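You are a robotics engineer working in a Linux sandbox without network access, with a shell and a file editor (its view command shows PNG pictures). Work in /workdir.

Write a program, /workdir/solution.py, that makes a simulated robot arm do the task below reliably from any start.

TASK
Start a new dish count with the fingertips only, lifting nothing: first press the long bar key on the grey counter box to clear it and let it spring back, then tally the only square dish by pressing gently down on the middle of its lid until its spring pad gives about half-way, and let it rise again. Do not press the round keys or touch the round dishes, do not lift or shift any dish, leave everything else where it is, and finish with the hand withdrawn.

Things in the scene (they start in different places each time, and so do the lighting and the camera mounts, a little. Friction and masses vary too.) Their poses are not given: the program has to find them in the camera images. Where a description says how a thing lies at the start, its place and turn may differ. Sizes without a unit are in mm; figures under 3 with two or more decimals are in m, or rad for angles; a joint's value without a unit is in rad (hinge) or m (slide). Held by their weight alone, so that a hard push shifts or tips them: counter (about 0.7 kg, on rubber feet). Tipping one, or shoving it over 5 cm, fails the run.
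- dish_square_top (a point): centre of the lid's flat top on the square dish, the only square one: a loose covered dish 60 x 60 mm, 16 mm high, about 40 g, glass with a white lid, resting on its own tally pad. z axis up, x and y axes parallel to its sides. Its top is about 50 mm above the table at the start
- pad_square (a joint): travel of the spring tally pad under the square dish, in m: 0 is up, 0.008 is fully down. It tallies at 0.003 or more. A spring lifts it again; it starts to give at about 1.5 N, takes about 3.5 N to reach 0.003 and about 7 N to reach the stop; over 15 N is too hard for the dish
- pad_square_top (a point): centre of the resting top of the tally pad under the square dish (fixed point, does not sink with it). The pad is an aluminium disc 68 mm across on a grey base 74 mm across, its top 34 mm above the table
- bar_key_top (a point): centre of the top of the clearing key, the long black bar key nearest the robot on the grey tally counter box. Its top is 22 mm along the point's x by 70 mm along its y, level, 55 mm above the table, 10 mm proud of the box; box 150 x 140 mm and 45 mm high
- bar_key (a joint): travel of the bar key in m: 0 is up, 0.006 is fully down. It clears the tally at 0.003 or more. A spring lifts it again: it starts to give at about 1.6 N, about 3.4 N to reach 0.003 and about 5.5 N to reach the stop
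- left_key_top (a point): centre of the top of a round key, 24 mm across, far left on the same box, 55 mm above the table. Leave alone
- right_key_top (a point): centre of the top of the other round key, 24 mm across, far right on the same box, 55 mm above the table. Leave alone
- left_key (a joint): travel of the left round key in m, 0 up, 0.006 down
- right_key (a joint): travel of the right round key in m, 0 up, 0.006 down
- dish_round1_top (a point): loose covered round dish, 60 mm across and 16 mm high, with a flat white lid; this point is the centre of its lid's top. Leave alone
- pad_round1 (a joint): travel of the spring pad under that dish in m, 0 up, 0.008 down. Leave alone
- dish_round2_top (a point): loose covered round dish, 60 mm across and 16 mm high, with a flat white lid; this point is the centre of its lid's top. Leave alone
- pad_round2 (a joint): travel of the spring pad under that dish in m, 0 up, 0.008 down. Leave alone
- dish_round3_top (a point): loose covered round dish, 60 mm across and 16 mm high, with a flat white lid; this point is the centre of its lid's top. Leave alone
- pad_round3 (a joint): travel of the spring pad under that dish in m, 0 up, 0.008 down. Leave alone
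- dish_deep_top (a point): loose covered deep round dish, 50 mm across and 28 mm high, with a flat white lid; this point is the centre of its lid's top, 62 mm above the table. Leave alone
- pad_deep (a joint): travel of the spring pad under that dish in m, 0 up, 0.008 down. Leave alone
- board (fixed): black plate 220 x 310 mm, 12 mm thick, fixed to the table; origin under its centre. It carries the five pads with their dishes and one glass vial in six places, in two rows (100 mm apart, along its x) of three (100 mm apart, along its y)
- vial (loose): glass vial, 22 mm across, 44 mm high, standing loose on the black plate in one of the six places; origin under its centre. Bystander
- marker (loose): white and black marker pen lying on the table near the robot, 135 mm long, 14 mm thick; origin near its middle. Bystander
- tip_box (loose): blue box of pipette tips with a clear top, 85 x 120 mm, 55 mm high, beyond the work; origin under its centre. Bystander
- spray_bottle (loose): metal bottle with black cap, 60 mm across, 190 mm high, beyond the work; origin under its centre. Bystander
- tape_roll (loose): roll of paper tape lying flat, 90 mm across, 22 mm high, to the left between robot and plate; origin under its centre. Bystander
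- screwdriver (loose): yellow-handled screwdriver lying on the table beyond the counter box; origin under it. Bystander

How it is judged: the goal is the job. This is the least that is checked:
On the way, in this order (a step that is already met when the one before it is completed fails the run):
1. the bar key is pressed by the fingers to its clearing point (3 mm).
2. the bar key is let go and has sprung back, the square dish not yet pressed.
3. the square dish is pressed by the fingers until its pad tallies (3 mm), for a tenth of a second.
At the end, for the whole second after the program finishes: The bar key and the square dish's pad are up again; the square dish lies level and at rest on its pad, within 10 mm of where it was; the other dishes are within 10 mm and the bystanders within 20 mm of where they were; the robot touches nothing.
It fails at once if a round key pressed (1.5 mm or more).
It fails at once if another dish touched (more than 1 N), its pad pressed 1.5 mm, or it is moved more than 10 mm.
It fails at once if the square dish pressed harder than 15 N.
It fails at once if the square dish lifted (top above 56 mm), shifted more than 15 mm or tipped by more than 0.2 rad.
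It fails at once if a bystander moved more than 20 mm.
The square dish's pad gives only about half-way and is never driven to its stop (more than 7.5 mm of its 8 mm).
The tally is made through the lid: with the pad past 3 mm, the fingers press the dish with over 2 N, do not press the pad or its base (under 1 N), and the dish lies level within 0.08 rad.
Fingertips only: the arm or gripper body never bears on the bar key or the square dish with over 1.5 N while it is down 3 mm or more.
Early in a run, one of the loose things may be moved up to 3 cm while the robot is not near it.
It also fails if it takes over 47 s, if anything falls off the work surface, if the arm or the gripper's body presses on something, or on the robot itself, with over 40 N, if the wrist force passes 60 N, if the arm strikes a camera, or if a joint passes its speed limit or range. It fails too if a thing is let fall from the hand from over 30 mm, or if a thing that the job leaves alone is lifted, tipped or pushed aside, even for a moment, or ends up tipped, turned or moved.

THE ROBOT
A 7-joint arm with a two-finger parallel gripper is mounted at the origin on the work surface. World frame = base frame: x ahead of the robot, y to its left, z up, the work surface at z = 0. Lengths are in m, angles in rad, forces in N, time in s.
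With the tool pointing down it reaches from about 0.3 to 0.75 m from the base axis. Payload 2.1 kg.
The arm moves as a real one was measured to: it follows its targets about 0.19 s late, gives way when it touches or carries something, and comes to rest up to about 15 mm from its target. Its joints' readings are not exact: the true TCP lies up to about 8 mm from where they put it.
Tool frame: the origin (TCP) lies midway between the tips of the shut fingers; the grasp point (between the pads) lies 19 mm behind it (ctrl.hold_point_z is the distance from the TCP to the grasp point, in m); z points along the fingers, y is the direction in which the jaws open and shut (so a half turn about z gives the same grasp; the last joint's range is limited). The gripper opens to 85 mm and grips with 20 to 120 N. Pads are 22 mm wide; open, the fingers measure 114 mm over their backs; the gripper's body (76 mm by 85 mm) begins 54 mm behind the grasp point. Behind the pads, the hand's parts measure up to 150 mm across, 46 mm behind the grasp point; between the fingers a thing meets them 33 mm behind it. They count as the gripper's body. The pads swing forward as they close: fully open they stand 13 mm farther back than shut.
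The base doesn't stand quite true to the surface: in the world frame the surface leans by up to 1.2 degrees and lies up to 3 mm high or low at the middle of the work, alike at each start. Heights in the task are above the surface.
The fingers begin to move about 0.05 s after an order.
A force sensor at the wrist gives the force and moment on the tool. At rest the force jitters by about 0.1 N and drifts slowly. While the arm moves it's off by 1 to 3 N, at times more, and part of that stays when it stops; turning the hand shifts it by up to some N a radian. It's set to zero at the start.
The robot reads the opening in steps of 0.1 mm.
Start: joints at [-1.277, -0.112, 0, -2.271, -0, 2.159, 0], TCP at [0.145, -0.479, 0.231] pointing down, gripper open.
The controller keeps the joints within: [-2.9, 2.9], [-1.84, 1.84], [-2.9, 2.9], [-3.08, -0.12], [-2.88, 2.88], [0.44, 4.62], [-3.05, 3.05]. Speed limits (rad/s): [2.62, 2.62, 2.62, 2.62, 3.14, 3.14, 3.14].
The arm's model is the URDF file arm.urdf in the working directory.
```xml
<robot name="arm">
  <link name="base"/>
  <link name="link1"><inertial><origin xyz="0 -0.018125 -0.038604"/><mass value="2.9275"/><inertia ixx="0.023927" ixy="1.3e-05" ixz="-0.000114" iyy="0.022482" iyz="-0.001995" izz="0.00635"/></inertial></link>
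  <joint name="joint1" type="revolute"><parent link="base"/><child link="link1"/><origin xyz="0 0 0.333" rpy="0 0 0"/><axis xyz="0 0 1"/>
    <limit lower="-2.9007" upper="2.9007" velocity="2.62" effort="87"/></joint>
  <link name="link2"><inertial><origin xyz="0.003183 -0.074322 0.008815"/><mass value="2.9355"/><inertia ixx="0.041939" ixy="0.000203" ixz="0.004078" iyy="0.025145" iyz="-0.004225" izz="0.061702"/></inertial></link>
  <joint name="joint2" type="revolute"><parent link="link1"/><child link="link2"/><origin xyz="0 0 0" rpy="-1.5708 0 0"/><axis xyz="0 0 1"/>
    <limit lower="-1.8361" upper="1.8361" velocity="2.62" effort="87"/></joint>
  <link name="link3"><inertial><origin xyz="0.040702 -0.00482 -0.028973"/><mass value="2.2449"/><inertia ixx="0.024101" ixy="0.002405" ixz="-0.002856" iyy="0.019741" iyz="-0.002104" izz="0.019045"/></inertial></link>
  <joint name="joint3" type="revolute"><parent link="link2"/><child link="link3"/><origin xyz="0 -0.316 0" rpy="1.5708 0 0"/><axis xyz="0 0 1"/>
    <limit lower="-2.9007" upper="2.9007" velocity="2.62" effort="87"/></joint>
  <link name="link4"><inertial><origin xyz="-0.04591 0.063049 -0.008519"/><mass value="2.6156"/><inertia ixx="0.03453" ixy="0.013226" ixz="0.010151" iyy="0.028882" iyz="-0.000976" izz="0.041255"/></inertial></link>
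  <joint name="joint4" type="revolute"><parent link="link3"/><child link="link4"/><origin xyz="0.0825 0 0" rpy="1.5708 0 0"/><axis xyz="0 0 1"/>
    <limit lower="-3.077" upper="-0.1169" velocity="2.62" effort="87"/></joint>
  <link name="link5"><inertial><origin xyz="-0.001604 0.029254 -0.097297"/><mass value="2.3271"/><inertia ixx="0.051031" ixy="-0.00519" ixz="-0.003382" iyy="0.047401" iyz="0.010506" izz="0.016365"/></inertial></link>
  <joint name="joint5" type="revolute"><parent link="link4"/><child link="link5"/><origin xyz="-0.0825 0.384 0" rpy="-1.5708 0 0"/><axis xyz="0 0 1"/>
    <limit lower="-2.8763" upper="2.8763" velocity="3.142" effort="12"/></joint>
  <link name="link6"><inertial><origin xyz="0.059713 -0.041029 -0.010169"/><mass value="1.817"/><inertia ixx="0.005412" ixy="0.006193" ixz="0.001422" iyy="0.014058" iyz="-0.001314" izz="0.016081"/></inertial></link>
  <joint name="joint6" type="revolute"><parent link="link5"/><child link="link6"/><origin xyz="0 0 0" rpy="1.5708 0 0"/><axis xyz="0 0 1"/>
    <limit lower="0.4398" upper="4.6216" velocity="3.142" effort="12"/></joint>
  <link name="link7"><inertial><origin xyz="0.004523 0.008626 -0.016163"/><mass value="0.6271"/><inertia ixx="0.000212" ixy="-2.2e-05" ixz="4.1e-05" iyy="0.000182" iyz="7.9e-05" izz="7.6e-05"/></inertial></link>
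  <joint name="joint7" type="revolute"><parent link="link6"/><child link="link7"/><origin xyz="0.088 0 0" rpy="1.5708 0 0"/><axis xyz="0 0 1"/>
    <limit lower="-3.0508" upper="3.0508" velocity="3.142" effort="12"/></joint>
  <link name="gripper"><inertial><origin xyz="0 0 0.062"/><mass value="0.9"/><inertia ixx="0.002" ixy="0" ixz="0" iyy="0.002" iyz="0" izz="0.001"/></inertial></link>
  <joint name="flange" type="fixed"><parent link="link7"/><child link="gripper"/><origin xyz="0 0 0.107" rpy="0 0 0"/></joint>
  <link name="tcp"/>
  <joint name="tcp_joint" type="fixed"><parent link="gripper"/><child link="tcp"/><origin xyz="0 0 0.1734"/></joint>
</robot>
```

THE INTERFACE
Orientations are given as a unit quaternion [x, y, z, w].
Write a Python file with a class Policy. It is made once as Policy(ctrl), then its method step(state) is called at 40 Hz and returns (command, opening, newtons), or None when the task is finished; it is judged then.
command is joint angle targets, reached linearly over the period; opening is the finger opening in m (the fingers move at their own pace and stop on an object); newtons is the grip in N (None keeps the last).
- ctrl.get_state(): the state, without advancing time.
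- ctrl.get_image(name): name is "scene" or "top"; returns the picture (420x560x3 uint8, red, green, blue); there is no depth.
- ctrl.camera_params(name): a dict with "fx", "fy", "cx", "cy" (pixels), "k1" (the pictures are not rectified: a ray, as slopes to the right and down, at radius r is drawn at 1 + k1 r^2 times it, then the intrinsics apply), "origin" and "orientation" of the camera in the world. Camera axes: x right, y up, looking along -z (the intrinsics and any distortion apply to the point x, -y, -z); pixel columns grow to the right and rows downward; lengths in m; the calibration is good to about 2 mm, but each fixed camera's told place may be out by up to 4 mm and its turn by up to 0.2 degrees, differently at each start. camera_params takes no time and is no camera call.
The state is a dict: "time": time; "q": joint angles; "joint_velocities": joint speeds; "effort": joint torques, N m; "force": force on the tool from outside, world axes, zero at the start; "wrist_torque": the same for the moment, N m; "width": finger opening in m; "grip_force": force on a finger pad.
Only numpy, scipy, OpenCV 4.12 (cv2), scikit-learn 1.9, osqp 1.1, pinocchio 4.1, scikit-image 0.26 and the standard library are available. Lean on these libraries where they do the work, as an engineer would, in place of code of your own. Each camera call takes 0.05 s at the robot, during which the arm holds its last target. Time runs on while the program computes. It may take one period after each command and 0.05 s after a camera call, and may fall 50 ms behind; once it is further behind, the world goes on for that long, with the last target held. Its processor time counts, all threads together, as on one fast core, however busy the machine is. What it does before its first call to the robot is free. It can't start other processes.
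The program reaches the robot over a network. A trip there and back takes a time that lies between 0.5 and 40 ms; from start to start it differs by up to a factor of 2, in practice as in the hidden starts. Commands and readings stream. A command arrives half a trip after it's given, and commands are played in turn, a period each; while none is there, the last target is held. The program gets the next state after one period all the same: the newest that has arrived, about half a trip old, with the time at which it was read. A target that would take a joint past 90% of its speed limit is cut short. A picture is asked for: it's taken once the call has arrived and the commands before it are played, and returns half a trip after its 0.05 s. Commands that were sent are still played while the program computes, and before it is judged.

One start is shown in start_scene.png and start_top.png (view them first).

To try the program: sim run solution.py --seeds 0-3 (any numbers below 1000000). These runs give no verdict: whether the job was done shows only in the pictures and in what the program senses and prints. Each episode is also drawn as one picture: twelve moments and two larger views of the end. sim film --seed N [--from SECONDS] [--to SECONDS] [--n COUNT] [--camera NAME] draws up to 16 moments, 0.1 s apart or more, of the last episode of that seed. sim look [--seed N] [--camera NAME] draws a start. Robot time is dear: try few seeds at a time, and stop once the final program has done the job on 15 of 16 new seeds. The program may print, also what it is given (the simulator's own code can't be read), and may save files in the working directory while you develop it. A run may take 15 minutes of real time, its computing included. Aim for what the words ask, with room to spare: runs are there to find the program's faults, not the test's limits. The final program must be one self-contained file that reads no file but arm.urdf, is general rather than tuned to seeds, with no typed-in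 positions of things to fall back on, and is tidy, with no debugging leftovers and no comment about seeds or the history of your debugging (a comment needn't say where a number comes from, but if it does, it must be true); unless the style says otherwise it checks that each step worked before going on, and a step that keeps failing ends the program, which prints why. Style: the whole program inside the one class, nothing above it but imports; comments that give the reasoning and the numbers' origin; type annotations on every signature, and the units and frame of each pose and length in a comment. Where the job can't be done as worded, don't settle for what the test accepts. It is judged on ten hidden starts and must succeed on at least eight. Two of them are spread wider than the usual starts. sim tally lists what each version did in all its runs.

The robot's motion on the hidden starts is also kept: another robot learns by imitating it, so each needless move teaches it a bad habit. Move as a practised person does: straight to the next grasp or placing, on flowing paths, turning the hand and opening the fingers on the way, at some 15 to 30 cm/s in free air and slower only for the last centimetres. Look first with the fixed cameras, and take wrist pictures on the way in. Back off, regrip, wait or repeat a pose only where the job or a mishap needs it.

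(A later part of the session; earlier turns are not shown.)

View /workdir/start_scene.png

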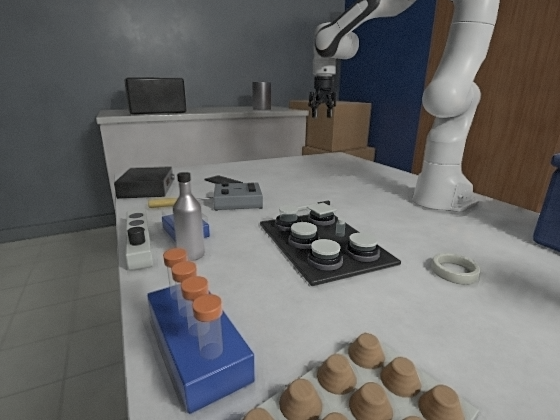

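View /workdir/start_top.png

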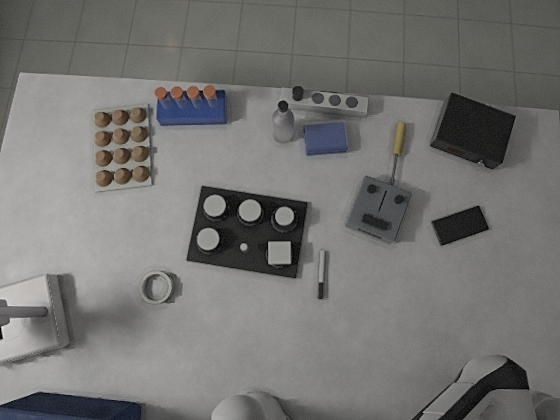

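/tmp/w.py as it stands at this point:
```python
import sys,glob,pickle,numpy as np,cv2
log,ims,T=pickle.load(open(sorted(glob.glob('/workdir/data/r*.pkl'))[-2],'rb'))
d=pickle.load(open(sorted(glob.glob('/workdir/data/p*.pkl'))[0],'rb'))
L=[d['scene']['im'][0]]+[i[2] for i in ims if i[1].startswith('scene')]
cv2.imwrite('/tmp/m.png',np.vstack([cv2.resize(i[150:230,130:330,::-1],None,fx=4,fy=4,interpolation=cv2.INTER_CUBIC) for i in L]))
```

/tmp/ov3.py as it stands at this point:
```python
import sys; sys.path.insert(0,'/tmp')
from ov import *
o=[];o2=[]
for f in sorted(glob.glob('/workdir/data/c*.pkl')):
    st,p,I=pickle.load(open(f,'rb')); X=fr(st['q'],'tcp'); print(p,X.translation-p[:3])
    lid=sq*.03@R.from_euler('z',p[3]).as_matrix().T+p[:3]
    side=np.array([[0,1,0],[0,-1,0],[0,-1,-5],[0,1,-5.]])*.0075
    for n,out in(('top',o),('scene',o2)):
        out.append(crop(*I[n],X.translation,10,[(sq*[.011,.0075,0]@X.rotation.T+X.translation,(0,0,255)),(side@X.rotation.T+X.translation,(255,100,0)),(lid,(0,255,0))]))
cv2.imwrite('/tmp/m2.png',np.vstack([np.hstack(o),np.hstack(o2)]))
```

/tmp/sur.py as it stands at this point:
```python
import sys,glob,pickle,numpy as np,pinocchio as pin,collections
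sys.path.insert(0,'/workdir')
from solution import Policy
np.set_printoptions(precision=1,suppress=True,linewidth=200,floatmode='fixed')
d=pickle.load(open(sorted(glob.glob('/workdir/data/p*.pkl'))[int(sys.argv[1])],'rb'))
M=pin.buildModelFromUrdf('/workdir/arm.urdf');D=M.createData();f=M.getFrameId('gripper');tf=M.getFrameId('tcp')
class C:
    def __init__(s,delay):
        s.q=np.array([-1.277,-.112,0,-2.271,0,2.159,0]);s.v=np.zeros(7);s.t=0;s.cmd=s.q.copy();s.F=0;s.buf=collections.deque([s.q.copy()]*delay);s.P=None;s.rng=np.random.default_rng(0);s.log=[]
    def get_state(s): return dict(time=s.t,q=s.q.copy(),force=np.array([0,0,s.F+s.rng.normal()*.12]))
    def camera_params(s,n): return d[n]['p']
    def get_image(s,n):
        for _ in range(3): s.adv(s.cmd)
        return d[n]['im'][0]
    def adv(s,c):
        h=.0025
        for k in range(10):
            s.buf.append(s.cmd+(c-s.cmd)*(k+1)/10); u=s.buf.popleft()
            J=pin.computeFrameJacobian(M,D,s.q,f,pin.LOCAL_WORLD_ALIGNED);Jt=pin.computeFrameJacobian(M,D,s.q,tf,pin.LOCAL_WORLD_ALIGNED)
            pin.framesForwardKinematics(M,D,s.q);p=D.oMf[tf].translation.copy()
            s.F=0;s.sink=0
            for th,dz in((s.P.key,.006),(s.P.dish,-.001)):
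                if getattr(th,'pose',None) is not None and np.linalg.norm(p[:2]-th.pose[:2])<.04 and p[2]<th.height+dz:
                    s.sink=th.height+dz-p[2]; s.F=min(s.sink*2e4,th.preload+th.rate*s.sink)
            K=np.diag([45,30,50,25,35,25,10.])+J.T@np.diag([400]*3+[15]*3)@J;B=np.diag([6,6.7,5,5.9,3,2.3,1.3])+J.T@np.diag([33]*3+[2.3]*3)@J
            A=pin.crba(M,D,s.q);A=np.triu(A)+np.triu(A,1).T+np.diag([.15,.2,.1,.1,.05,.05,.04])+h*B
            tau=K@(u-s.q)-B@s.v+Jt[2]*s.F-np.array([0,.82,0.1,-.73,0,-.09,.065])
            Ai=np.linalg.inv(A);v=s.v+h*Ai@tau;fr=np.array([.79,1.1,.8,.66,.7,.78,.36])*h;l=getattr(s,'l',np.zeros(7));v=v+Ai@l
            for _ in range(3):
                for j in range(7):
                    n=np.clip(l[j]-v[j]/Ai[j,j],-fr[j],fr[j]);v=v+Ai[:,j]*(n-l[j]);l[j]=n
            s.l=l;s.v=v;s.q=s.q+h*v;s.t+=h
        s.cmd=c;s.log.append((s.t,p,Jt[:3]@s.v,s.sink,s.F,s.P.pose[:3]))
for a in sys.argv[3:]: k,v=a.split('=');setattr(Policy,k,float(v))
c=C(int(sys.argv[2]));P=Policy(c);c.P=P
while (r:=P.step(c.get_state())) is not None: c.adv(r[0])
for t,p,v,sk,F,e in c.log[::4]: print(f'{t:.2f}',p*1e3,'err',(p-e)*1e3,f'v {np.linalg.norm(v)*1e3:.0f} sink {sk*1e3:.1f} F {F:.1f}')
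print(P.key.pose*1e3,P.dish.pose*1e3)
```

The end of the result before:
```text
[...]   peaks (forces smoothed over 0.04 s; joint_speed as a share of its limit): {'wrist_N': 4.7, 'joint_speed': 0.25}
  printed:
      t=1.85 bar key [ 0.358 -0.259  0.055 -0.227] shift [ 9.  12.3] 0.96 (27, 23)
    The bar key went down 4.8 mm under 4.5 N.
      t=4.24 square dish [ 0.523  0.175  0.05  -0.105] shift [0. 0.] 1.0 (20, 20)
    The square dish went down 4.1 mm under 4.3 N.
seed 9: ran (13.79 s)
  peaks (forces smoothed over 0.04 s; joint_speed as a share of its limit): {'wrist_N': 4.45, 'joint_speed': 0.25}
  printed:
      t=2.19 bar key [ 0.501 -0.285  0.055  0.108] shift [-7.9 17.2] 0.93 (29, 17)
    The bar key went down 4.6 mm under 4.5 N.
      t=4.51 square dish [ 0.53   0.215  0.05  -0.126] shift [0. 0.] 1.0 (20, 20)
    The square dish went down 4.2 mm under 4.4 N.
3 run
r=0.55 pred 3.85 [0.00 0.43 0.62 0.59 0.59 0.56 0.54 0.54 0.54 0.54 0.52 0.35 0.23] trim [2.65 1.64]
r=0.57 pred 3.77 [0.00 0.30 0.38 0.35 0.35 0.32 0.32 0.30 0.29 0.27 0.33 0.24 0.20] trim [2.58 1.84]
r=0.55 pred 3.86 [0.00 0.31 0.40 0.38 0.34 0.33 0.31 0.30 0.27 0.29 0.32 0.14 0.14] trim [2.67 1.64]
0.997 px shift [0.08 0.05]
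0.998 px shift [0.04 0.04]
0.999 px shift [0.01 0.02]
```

```bash
cd /workdir; awk 'length>100' solution.py; sim run solution.py --seeds 1000-1007
```

```text
seed 1000: ran (12.82 s)
  peaks (forces smoothed over 0.04 s; joint_speed as a share of its limit): {'wrist_N': 4.38, 'joint_speed': 0.26}
  printed:
    The bar key went down 4.8 mm under 4.5 N.
    The square dish went down 4.2 mm under 4.3 N.
seed 1001: ran (13.62 s)
  peaks (forces smoothed over 0.04 s; joint_speed as a share of its limit): {'wrist_N': 4.47, 'joint_speed': 0.25}
  printed:
    The bar key went down 4.8 mm under 4.5 N.
    The square dish went down 4.2 mm under 4.1 N.
seed 1002: ran (12.95 s)
  peaks (forces smoothed over 0.04 s; joint_speed as a share of its limit): {'wrist_N': 4.54, 'joint_speed': 0.23}
  printed:
    The bar key went down 4.8 mm under 4.4 N.
    The square dish went down 4.3 mm under 4.3 N.
seed 1003: ran (13.14 s)
  peaks (forces smoothed over 0.04 s; joint_speed as a share of its limit): {'wrist_N': 4.5, 'joint_speed': 0.24}
  printed:
    The bar key went down 4.9 mm under 4.7 N.
    The square dish went down 4.3 mm under 4.4 N.
seed 1004: ran (13.13 s)
  peaks (forces smoothed over 0.04 s; joint_speed as a share of its limit): {'wrist_N': 4.56, 'joint_speed': 0.24}
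  printed:
    The bar key went down 4.9 mm under 4.7 N.
    The square dish went down 4.3 mm under 4.4 N.
seed 1005: ran (12.38 s)
  peaks (forces smoothed over 0.04 s; joint_speed as a share of its limit): {'wrist_N': 4.56, 'joint_speed': 0.25}
  printed:
    The bar key went down 4.7 mm under 4.7 N.
    The square dish went down 4.1 mm under 4.1 N.
seed 1006: ran (12.75 s)
  peaks (forces smoothed over 0.04 s; joint_speed as a share of its limit): {'wrist_N': 4.67, 'joint_speed': 0.26}
  printed:
    The bar key went down 4.9 mm under 4.7 N.
    The square dish went down 4.2 mm under 4.4 N.
seed 1007: ran (13.69 s)
  peaks (forces smoothed over 0.04 s; joint_speed as a share of its limit): {'wrist_N': 4.52, 'joint_speed': 0.25}
  printed:
    The bar key went down 4.7 mm under 4.5 N.
    The square dish went down 4.3 mm under 4.3 N.
seed 1000 drawn, picture: /workdir/pics/film_25_1000.png
seed 1001 drawn, picture: /workdir/pics/film_25_1001.png
seed 1002 drawn, picture: /workdir/pics/film_25_1002.png
seed 1003 drawn, picture: /workdir/pics/film_25_1003.png
seed 1004 drawn, picture: /workdir/pics/film_25_1004.png
seed 1005 drawn, picture: /workdir/pics/film_25_1005.png
seed 1006 drawn, picture: /workdir/pics/film_25_1006.png
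seed 1007 drawn, picture: /workdir/pics/film_25_1007.png
8 run
```

```bash
cd /workdir; cat > /tmp/mont.py <<'E'
import sys,subprocess,cv2,numpy as np,glob
rows=[]
for s in range(int(sys.argv[1]),int(sys.argv[2])+1):
    im=cv2.imread(sorted(glob.glob(f'/workdir/pics/film_*_{s}.png'))[-1])
    T=[cv2.resize(im[(k//4)*225+60:(k//4)*225+170,(k%4)*300+75:(k%4)*300+245],None,fx=2.2,fy=2.2,interpolation=cv2.INTER_CUBIC) for k in (0,4,8,9)]
    T.append(cv2.resize(im[675+120:675+340,600+150:600+490],T[0].shape[1::-1]))
    r=np.hstack(T); cv2.putText(r,str(s),(4,20),0,.7,(0,255,255),2); rows.append(r)
cv2.imwrite('/tmp/m.png',np.vstack(rows[:4]));cv2.imwrite('/tmp/m2.png',np.vstack(rows[4:]))
E
python3 /tmp/mont.py 1000 1007
```

View /tmp/m.png

View /tmp/m2.png

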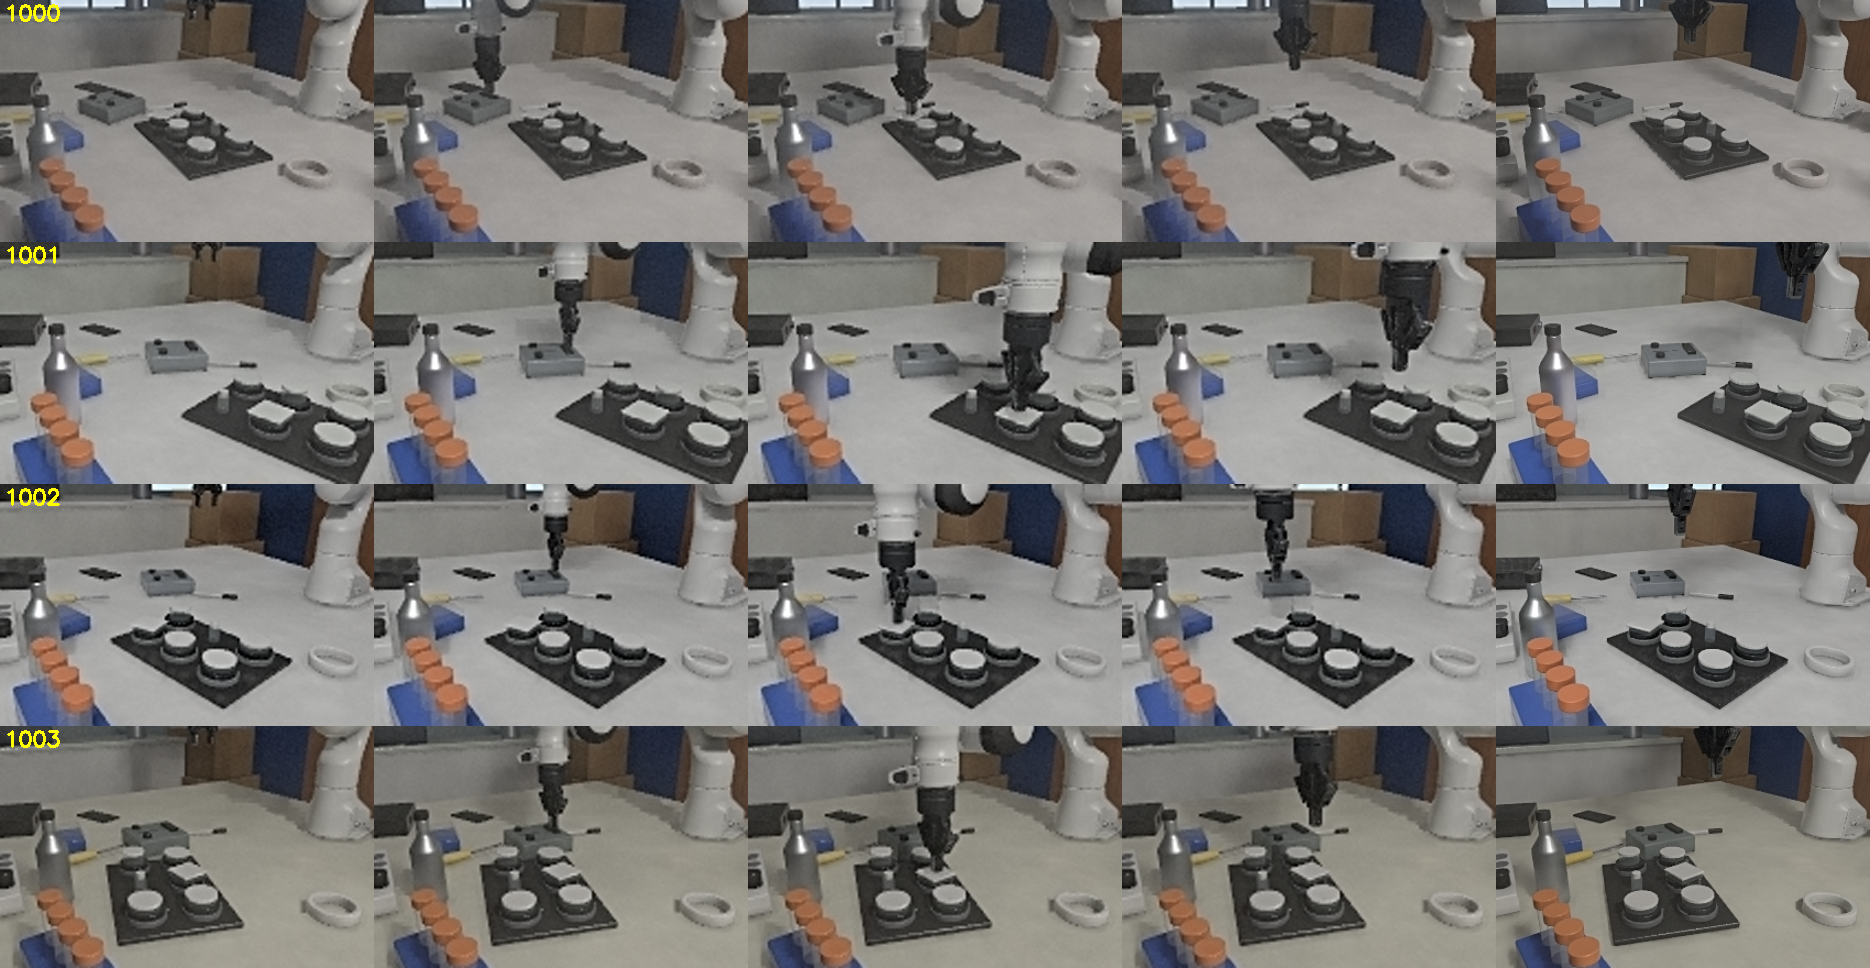

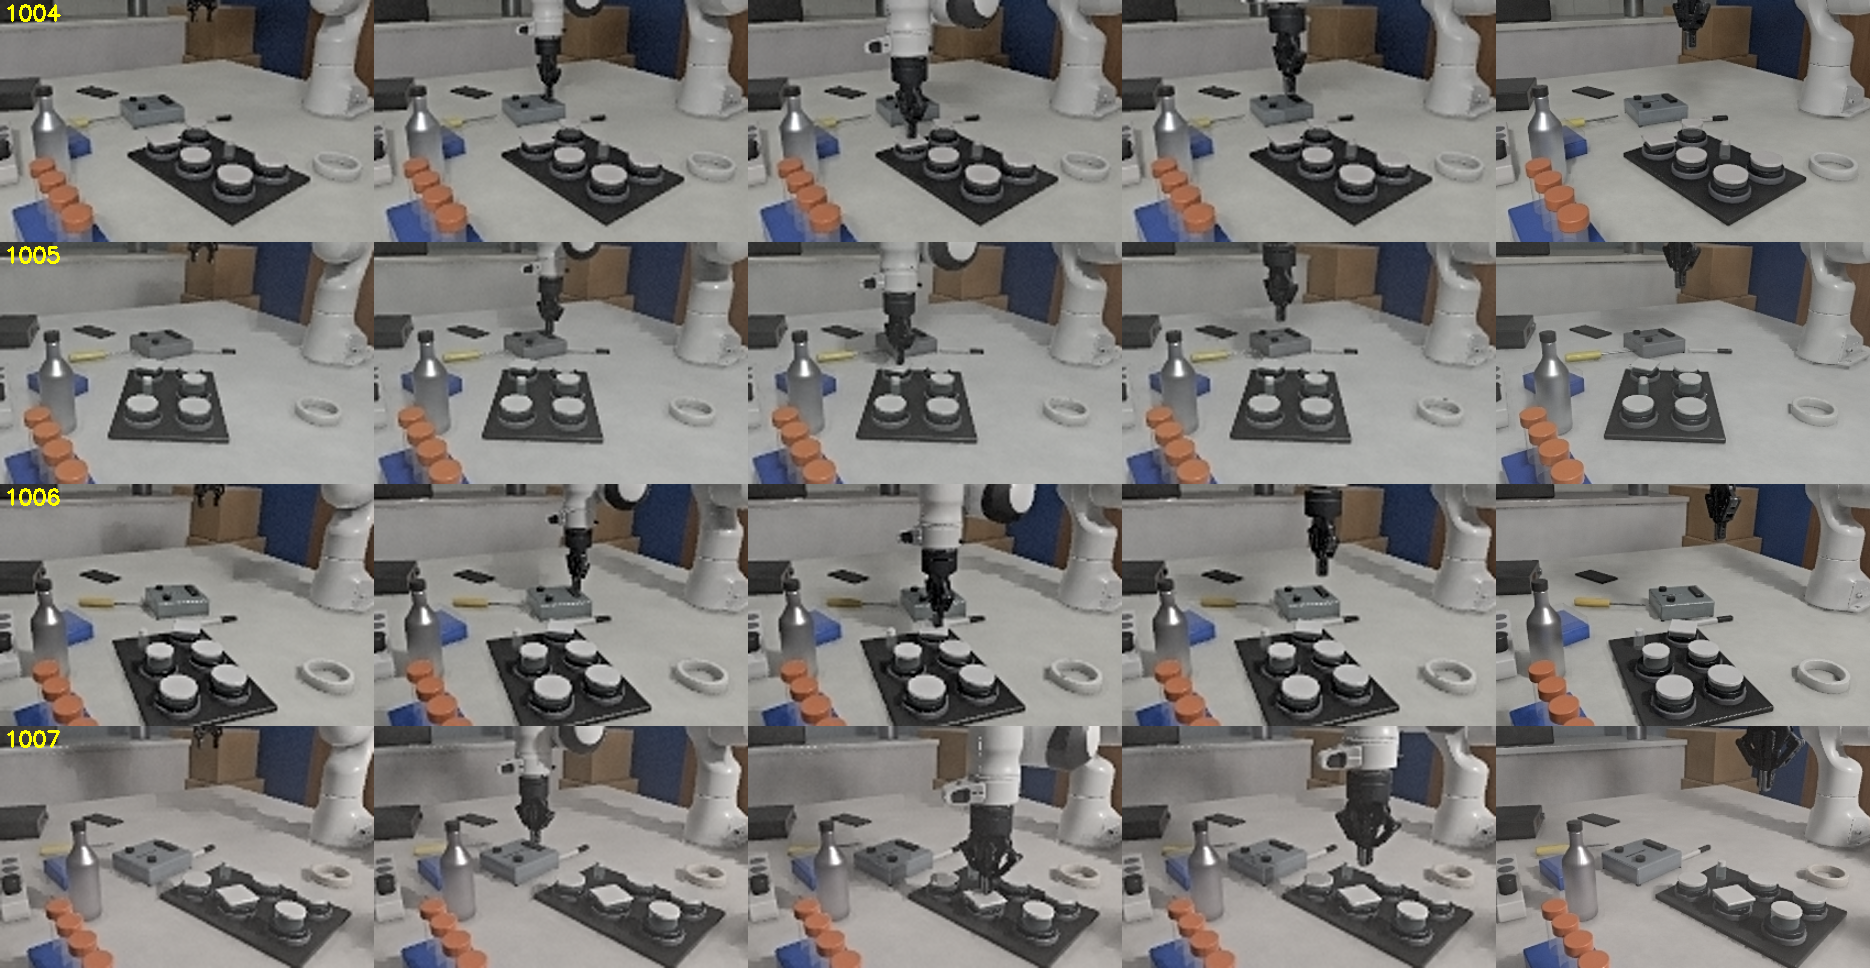

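```bash
cd /workdir; sim run solution.py --seeds 1008-1015 | grep -v -e drawn -e printed; python3 /tmp/mont.py 1008 1015
```

View /tmp/m.png

View /tmp/m2.png

```text
seed 1008: ran (13.68 s)
  peaks (forces smoothed over 0.04 s; joint_speed as a share of its limit): {'wrist_N': 4.4, 'joint_speed': 0.23}
    The bar key went down 4.7 mm under 4.5 N.
    The square dish went down 4.2 mm under 4.4 N.
seed 1009: ran (13.57 s)
  peaks (forces smoothed over 0.04 s; joint_speed as a share of its limit): {'wrist_N': 4.5, 'joint_speed': 0.26}
    The bar key went down 5.0 mm under 4.4 N.
    The square dish went down 4.2 mm under 4.4 N.
seed 1010: ran (13.71 s)
  peaks (forces smoothed over 0.04 s; joint_speed as a share of its limit): {'wrist_N': 4.36, 'joint_speed': 0.23}
    The bar key went down 4.6 mm under 4.7 N.
    The square dish went down 4.2 mm under 4.5 N.
seed 1011: ran (13.75 s)
  peaks (forces smoothed over 0.04 s; joint_speed as a share of its limit): {'wrist_N': 4.51, 'joint_speed': 0.23}
    The bar key went down 4.8 mm under 4.5 N.
    The square dish went down 4.3 mm under 4.4 N.
seed 1012: ran (14.29 s)
  peaks (forces smoothed over 0.04 s; joint_speed as a share of its limit): {'wrist_N': 4.31, 'joint_speed': 0.24}
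    The bar key went down 4.6 mm under 4.4 N.
    The square dish went down 4.2 mm under 4.3 N.
seed 1013: ran (13.59 s)
  peaks (forces smoothed over 0.04 s; joint_speed as a share of its limit): {'wrist_N': 4.48, 'joint_speed': 0.23}
    The bar key went down 4.6 mm under 4.5 N.
    The square dish went down 4.3 mm under 4.2 N.
seed 1014: ran (14.0 s)
  peaks (forces smoothed over 0.04 s; joint_speed as a share of its limit): {'wrist_N': 4.5, 'joint_speed': 0.24}
    The bar key went down 4.7 mm under 4.4 N.
    The square dish went down 4.2 mm under 4.5 N.
seed 1015: ran (12.95 s)
  peaks (forces smoothed over 0.04 s; joint_speed as a share of its limit): {'wrist_N': 4.64, 'joint_speed': 0.25}
    The bar key went down 4.7 mm under 4.4 N.
    The square dish went down 4.2 mm under 4.4 N.
8 run
```

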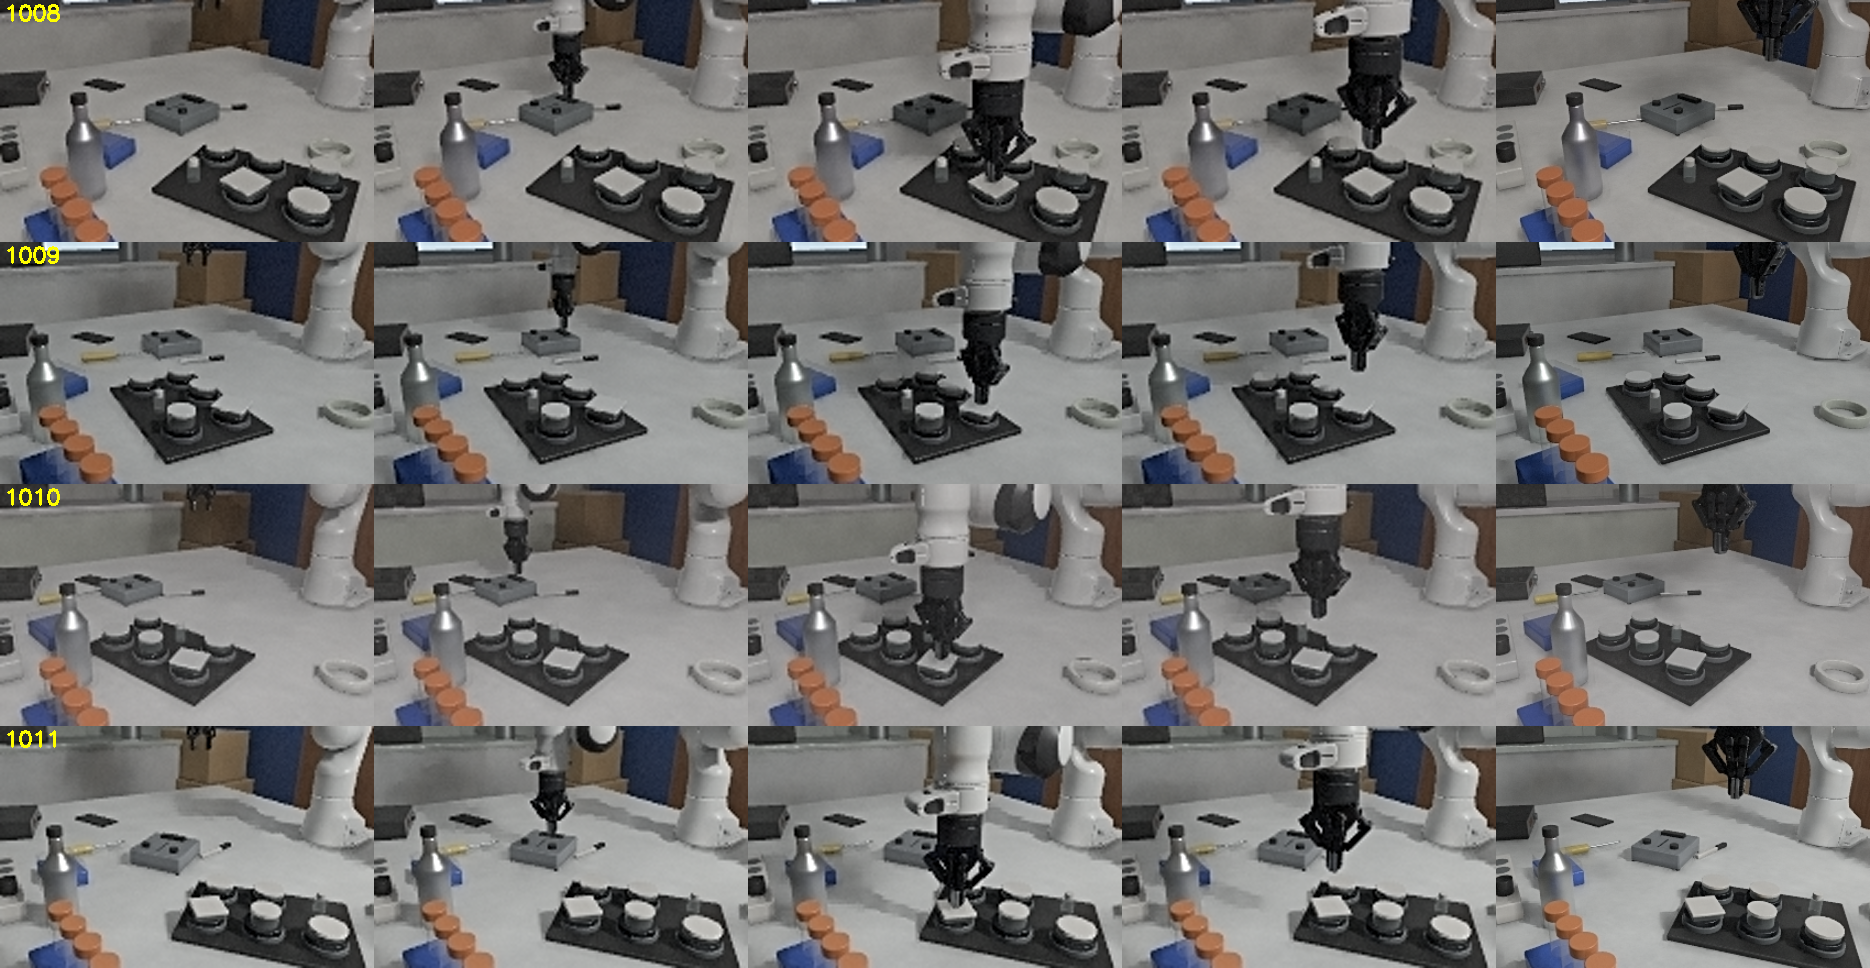

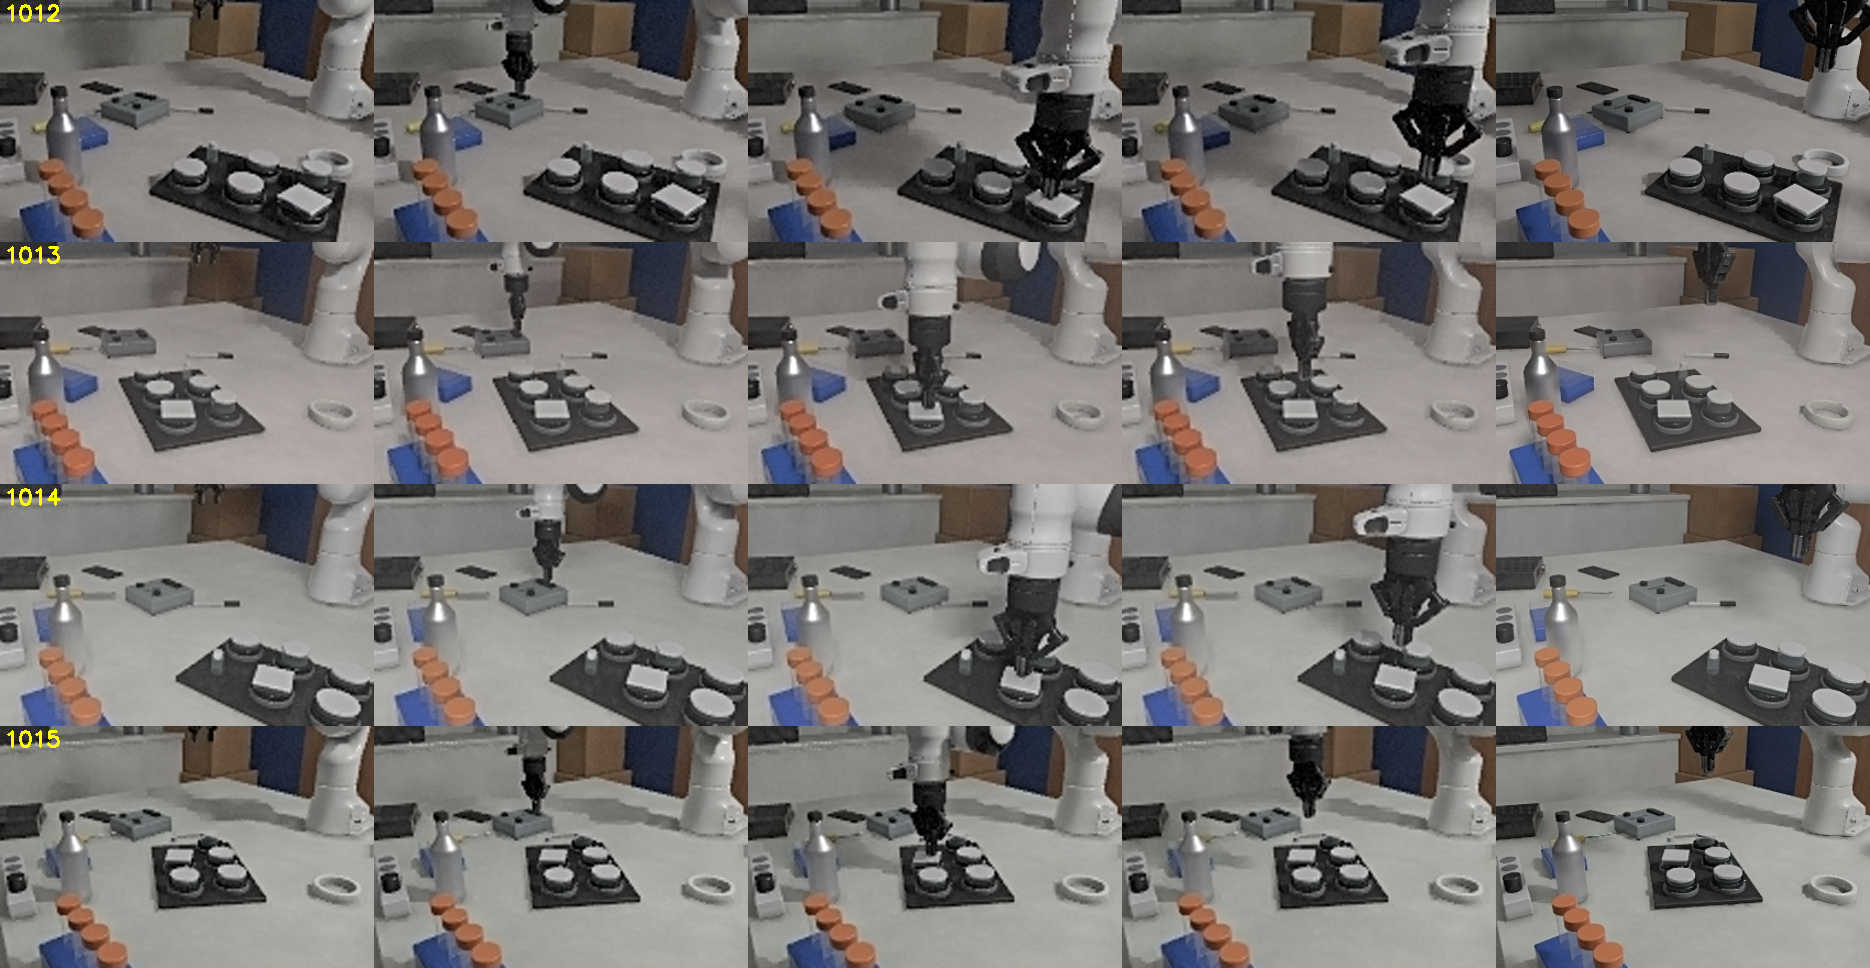

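```bash
cd /workdir; sed "s/return d\[n\]\['im'\]\[0\]/return d[n]['im'][0]*0+90/; \$d" /tmp/sur.py > /tmp/s1.py; python3 /tmp/s1.py 1 38 | grep -v '^[0-9]'; echo ---; sed "s/th.preload+th.rate\*s.sink/99/; \$d" /tmp/sur.py > /tmp/s2.py; python3 /tmp/s2.py 1 38 > /tmp/o.txt; grep -v '^[0-9]' /tmp/o.txt; tail -1 /tmp/o.txt; sim tally; mkdir -p /tmp/scratch; mv probe.py v0.py dev.py calib.py data /tmp/scratch; rm -rf __pycache__; ls
```

```text
Stopped: the top camera does not show the bar key or the square dish
---
The bar key went down 0.8 mm under 3.7 N.
The bar key did not give as its spring should.
The bar key went down 0.8 mm under 3.6 N.
The bar key did not give as its spring should.
The bar key went down 0.8 mm under 3.8 N.
The bar key did not give as its spring should.
Stopped: the bar key could not be worked in 3 tries
20.73 [ 452.0 -260.6  237.0] err [-1.3  0.4  5.6] v 0 sink 0.0 F 0.0
version 1, probe.py: 2 runs, on seeds 0-1; peak wrist force 0 N, highest fall 0 mm, largest shift of a thing to be left alone 0 mm
version 2, v0.py: 1 runs, on seeds 0; peak wrist force 8 N, highest fall 0 mm, largest shift of a thing to be left alone 7 mm
version 3, dev.py: 2 runs, on seeds 1-2; peak wrist force 5 N, highest fall 0 mm, largest shift of a thing to be left alone 1 mm
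version 4, dev.py: 4 runs, on seeds 3-6; peak wrist force 7 N, highest fall 0 mm, largest shift of a thing to be left alone 2 mm
version 5, calib.py: 3 runs, on seeds 4-6; peak wrist force 1 N, highest fall 0 mm, largest shift of a thing to be left alone 0 mm
version 6, dev.py: 2 runs, on seeds 2-3; peak wrist force 5 N, highest fall 0 mm, largest shift of a thing to be left alone 2 mm
version 7, dev.py: 3 runs, on seeds 7-9; peak wrist force 5 N, highest fall 0 mm, largest shift of a thing to be left alone 0 mm
version 8, solution.py as it stands: 16 runs, on seeds 1000-1015; peak wrist force 5 N, highest fall 0 mm, largest shift of a thing to be left alone 2 mm
arm.urdf
pics
solution.py
start_scene.png
start_top.png
```

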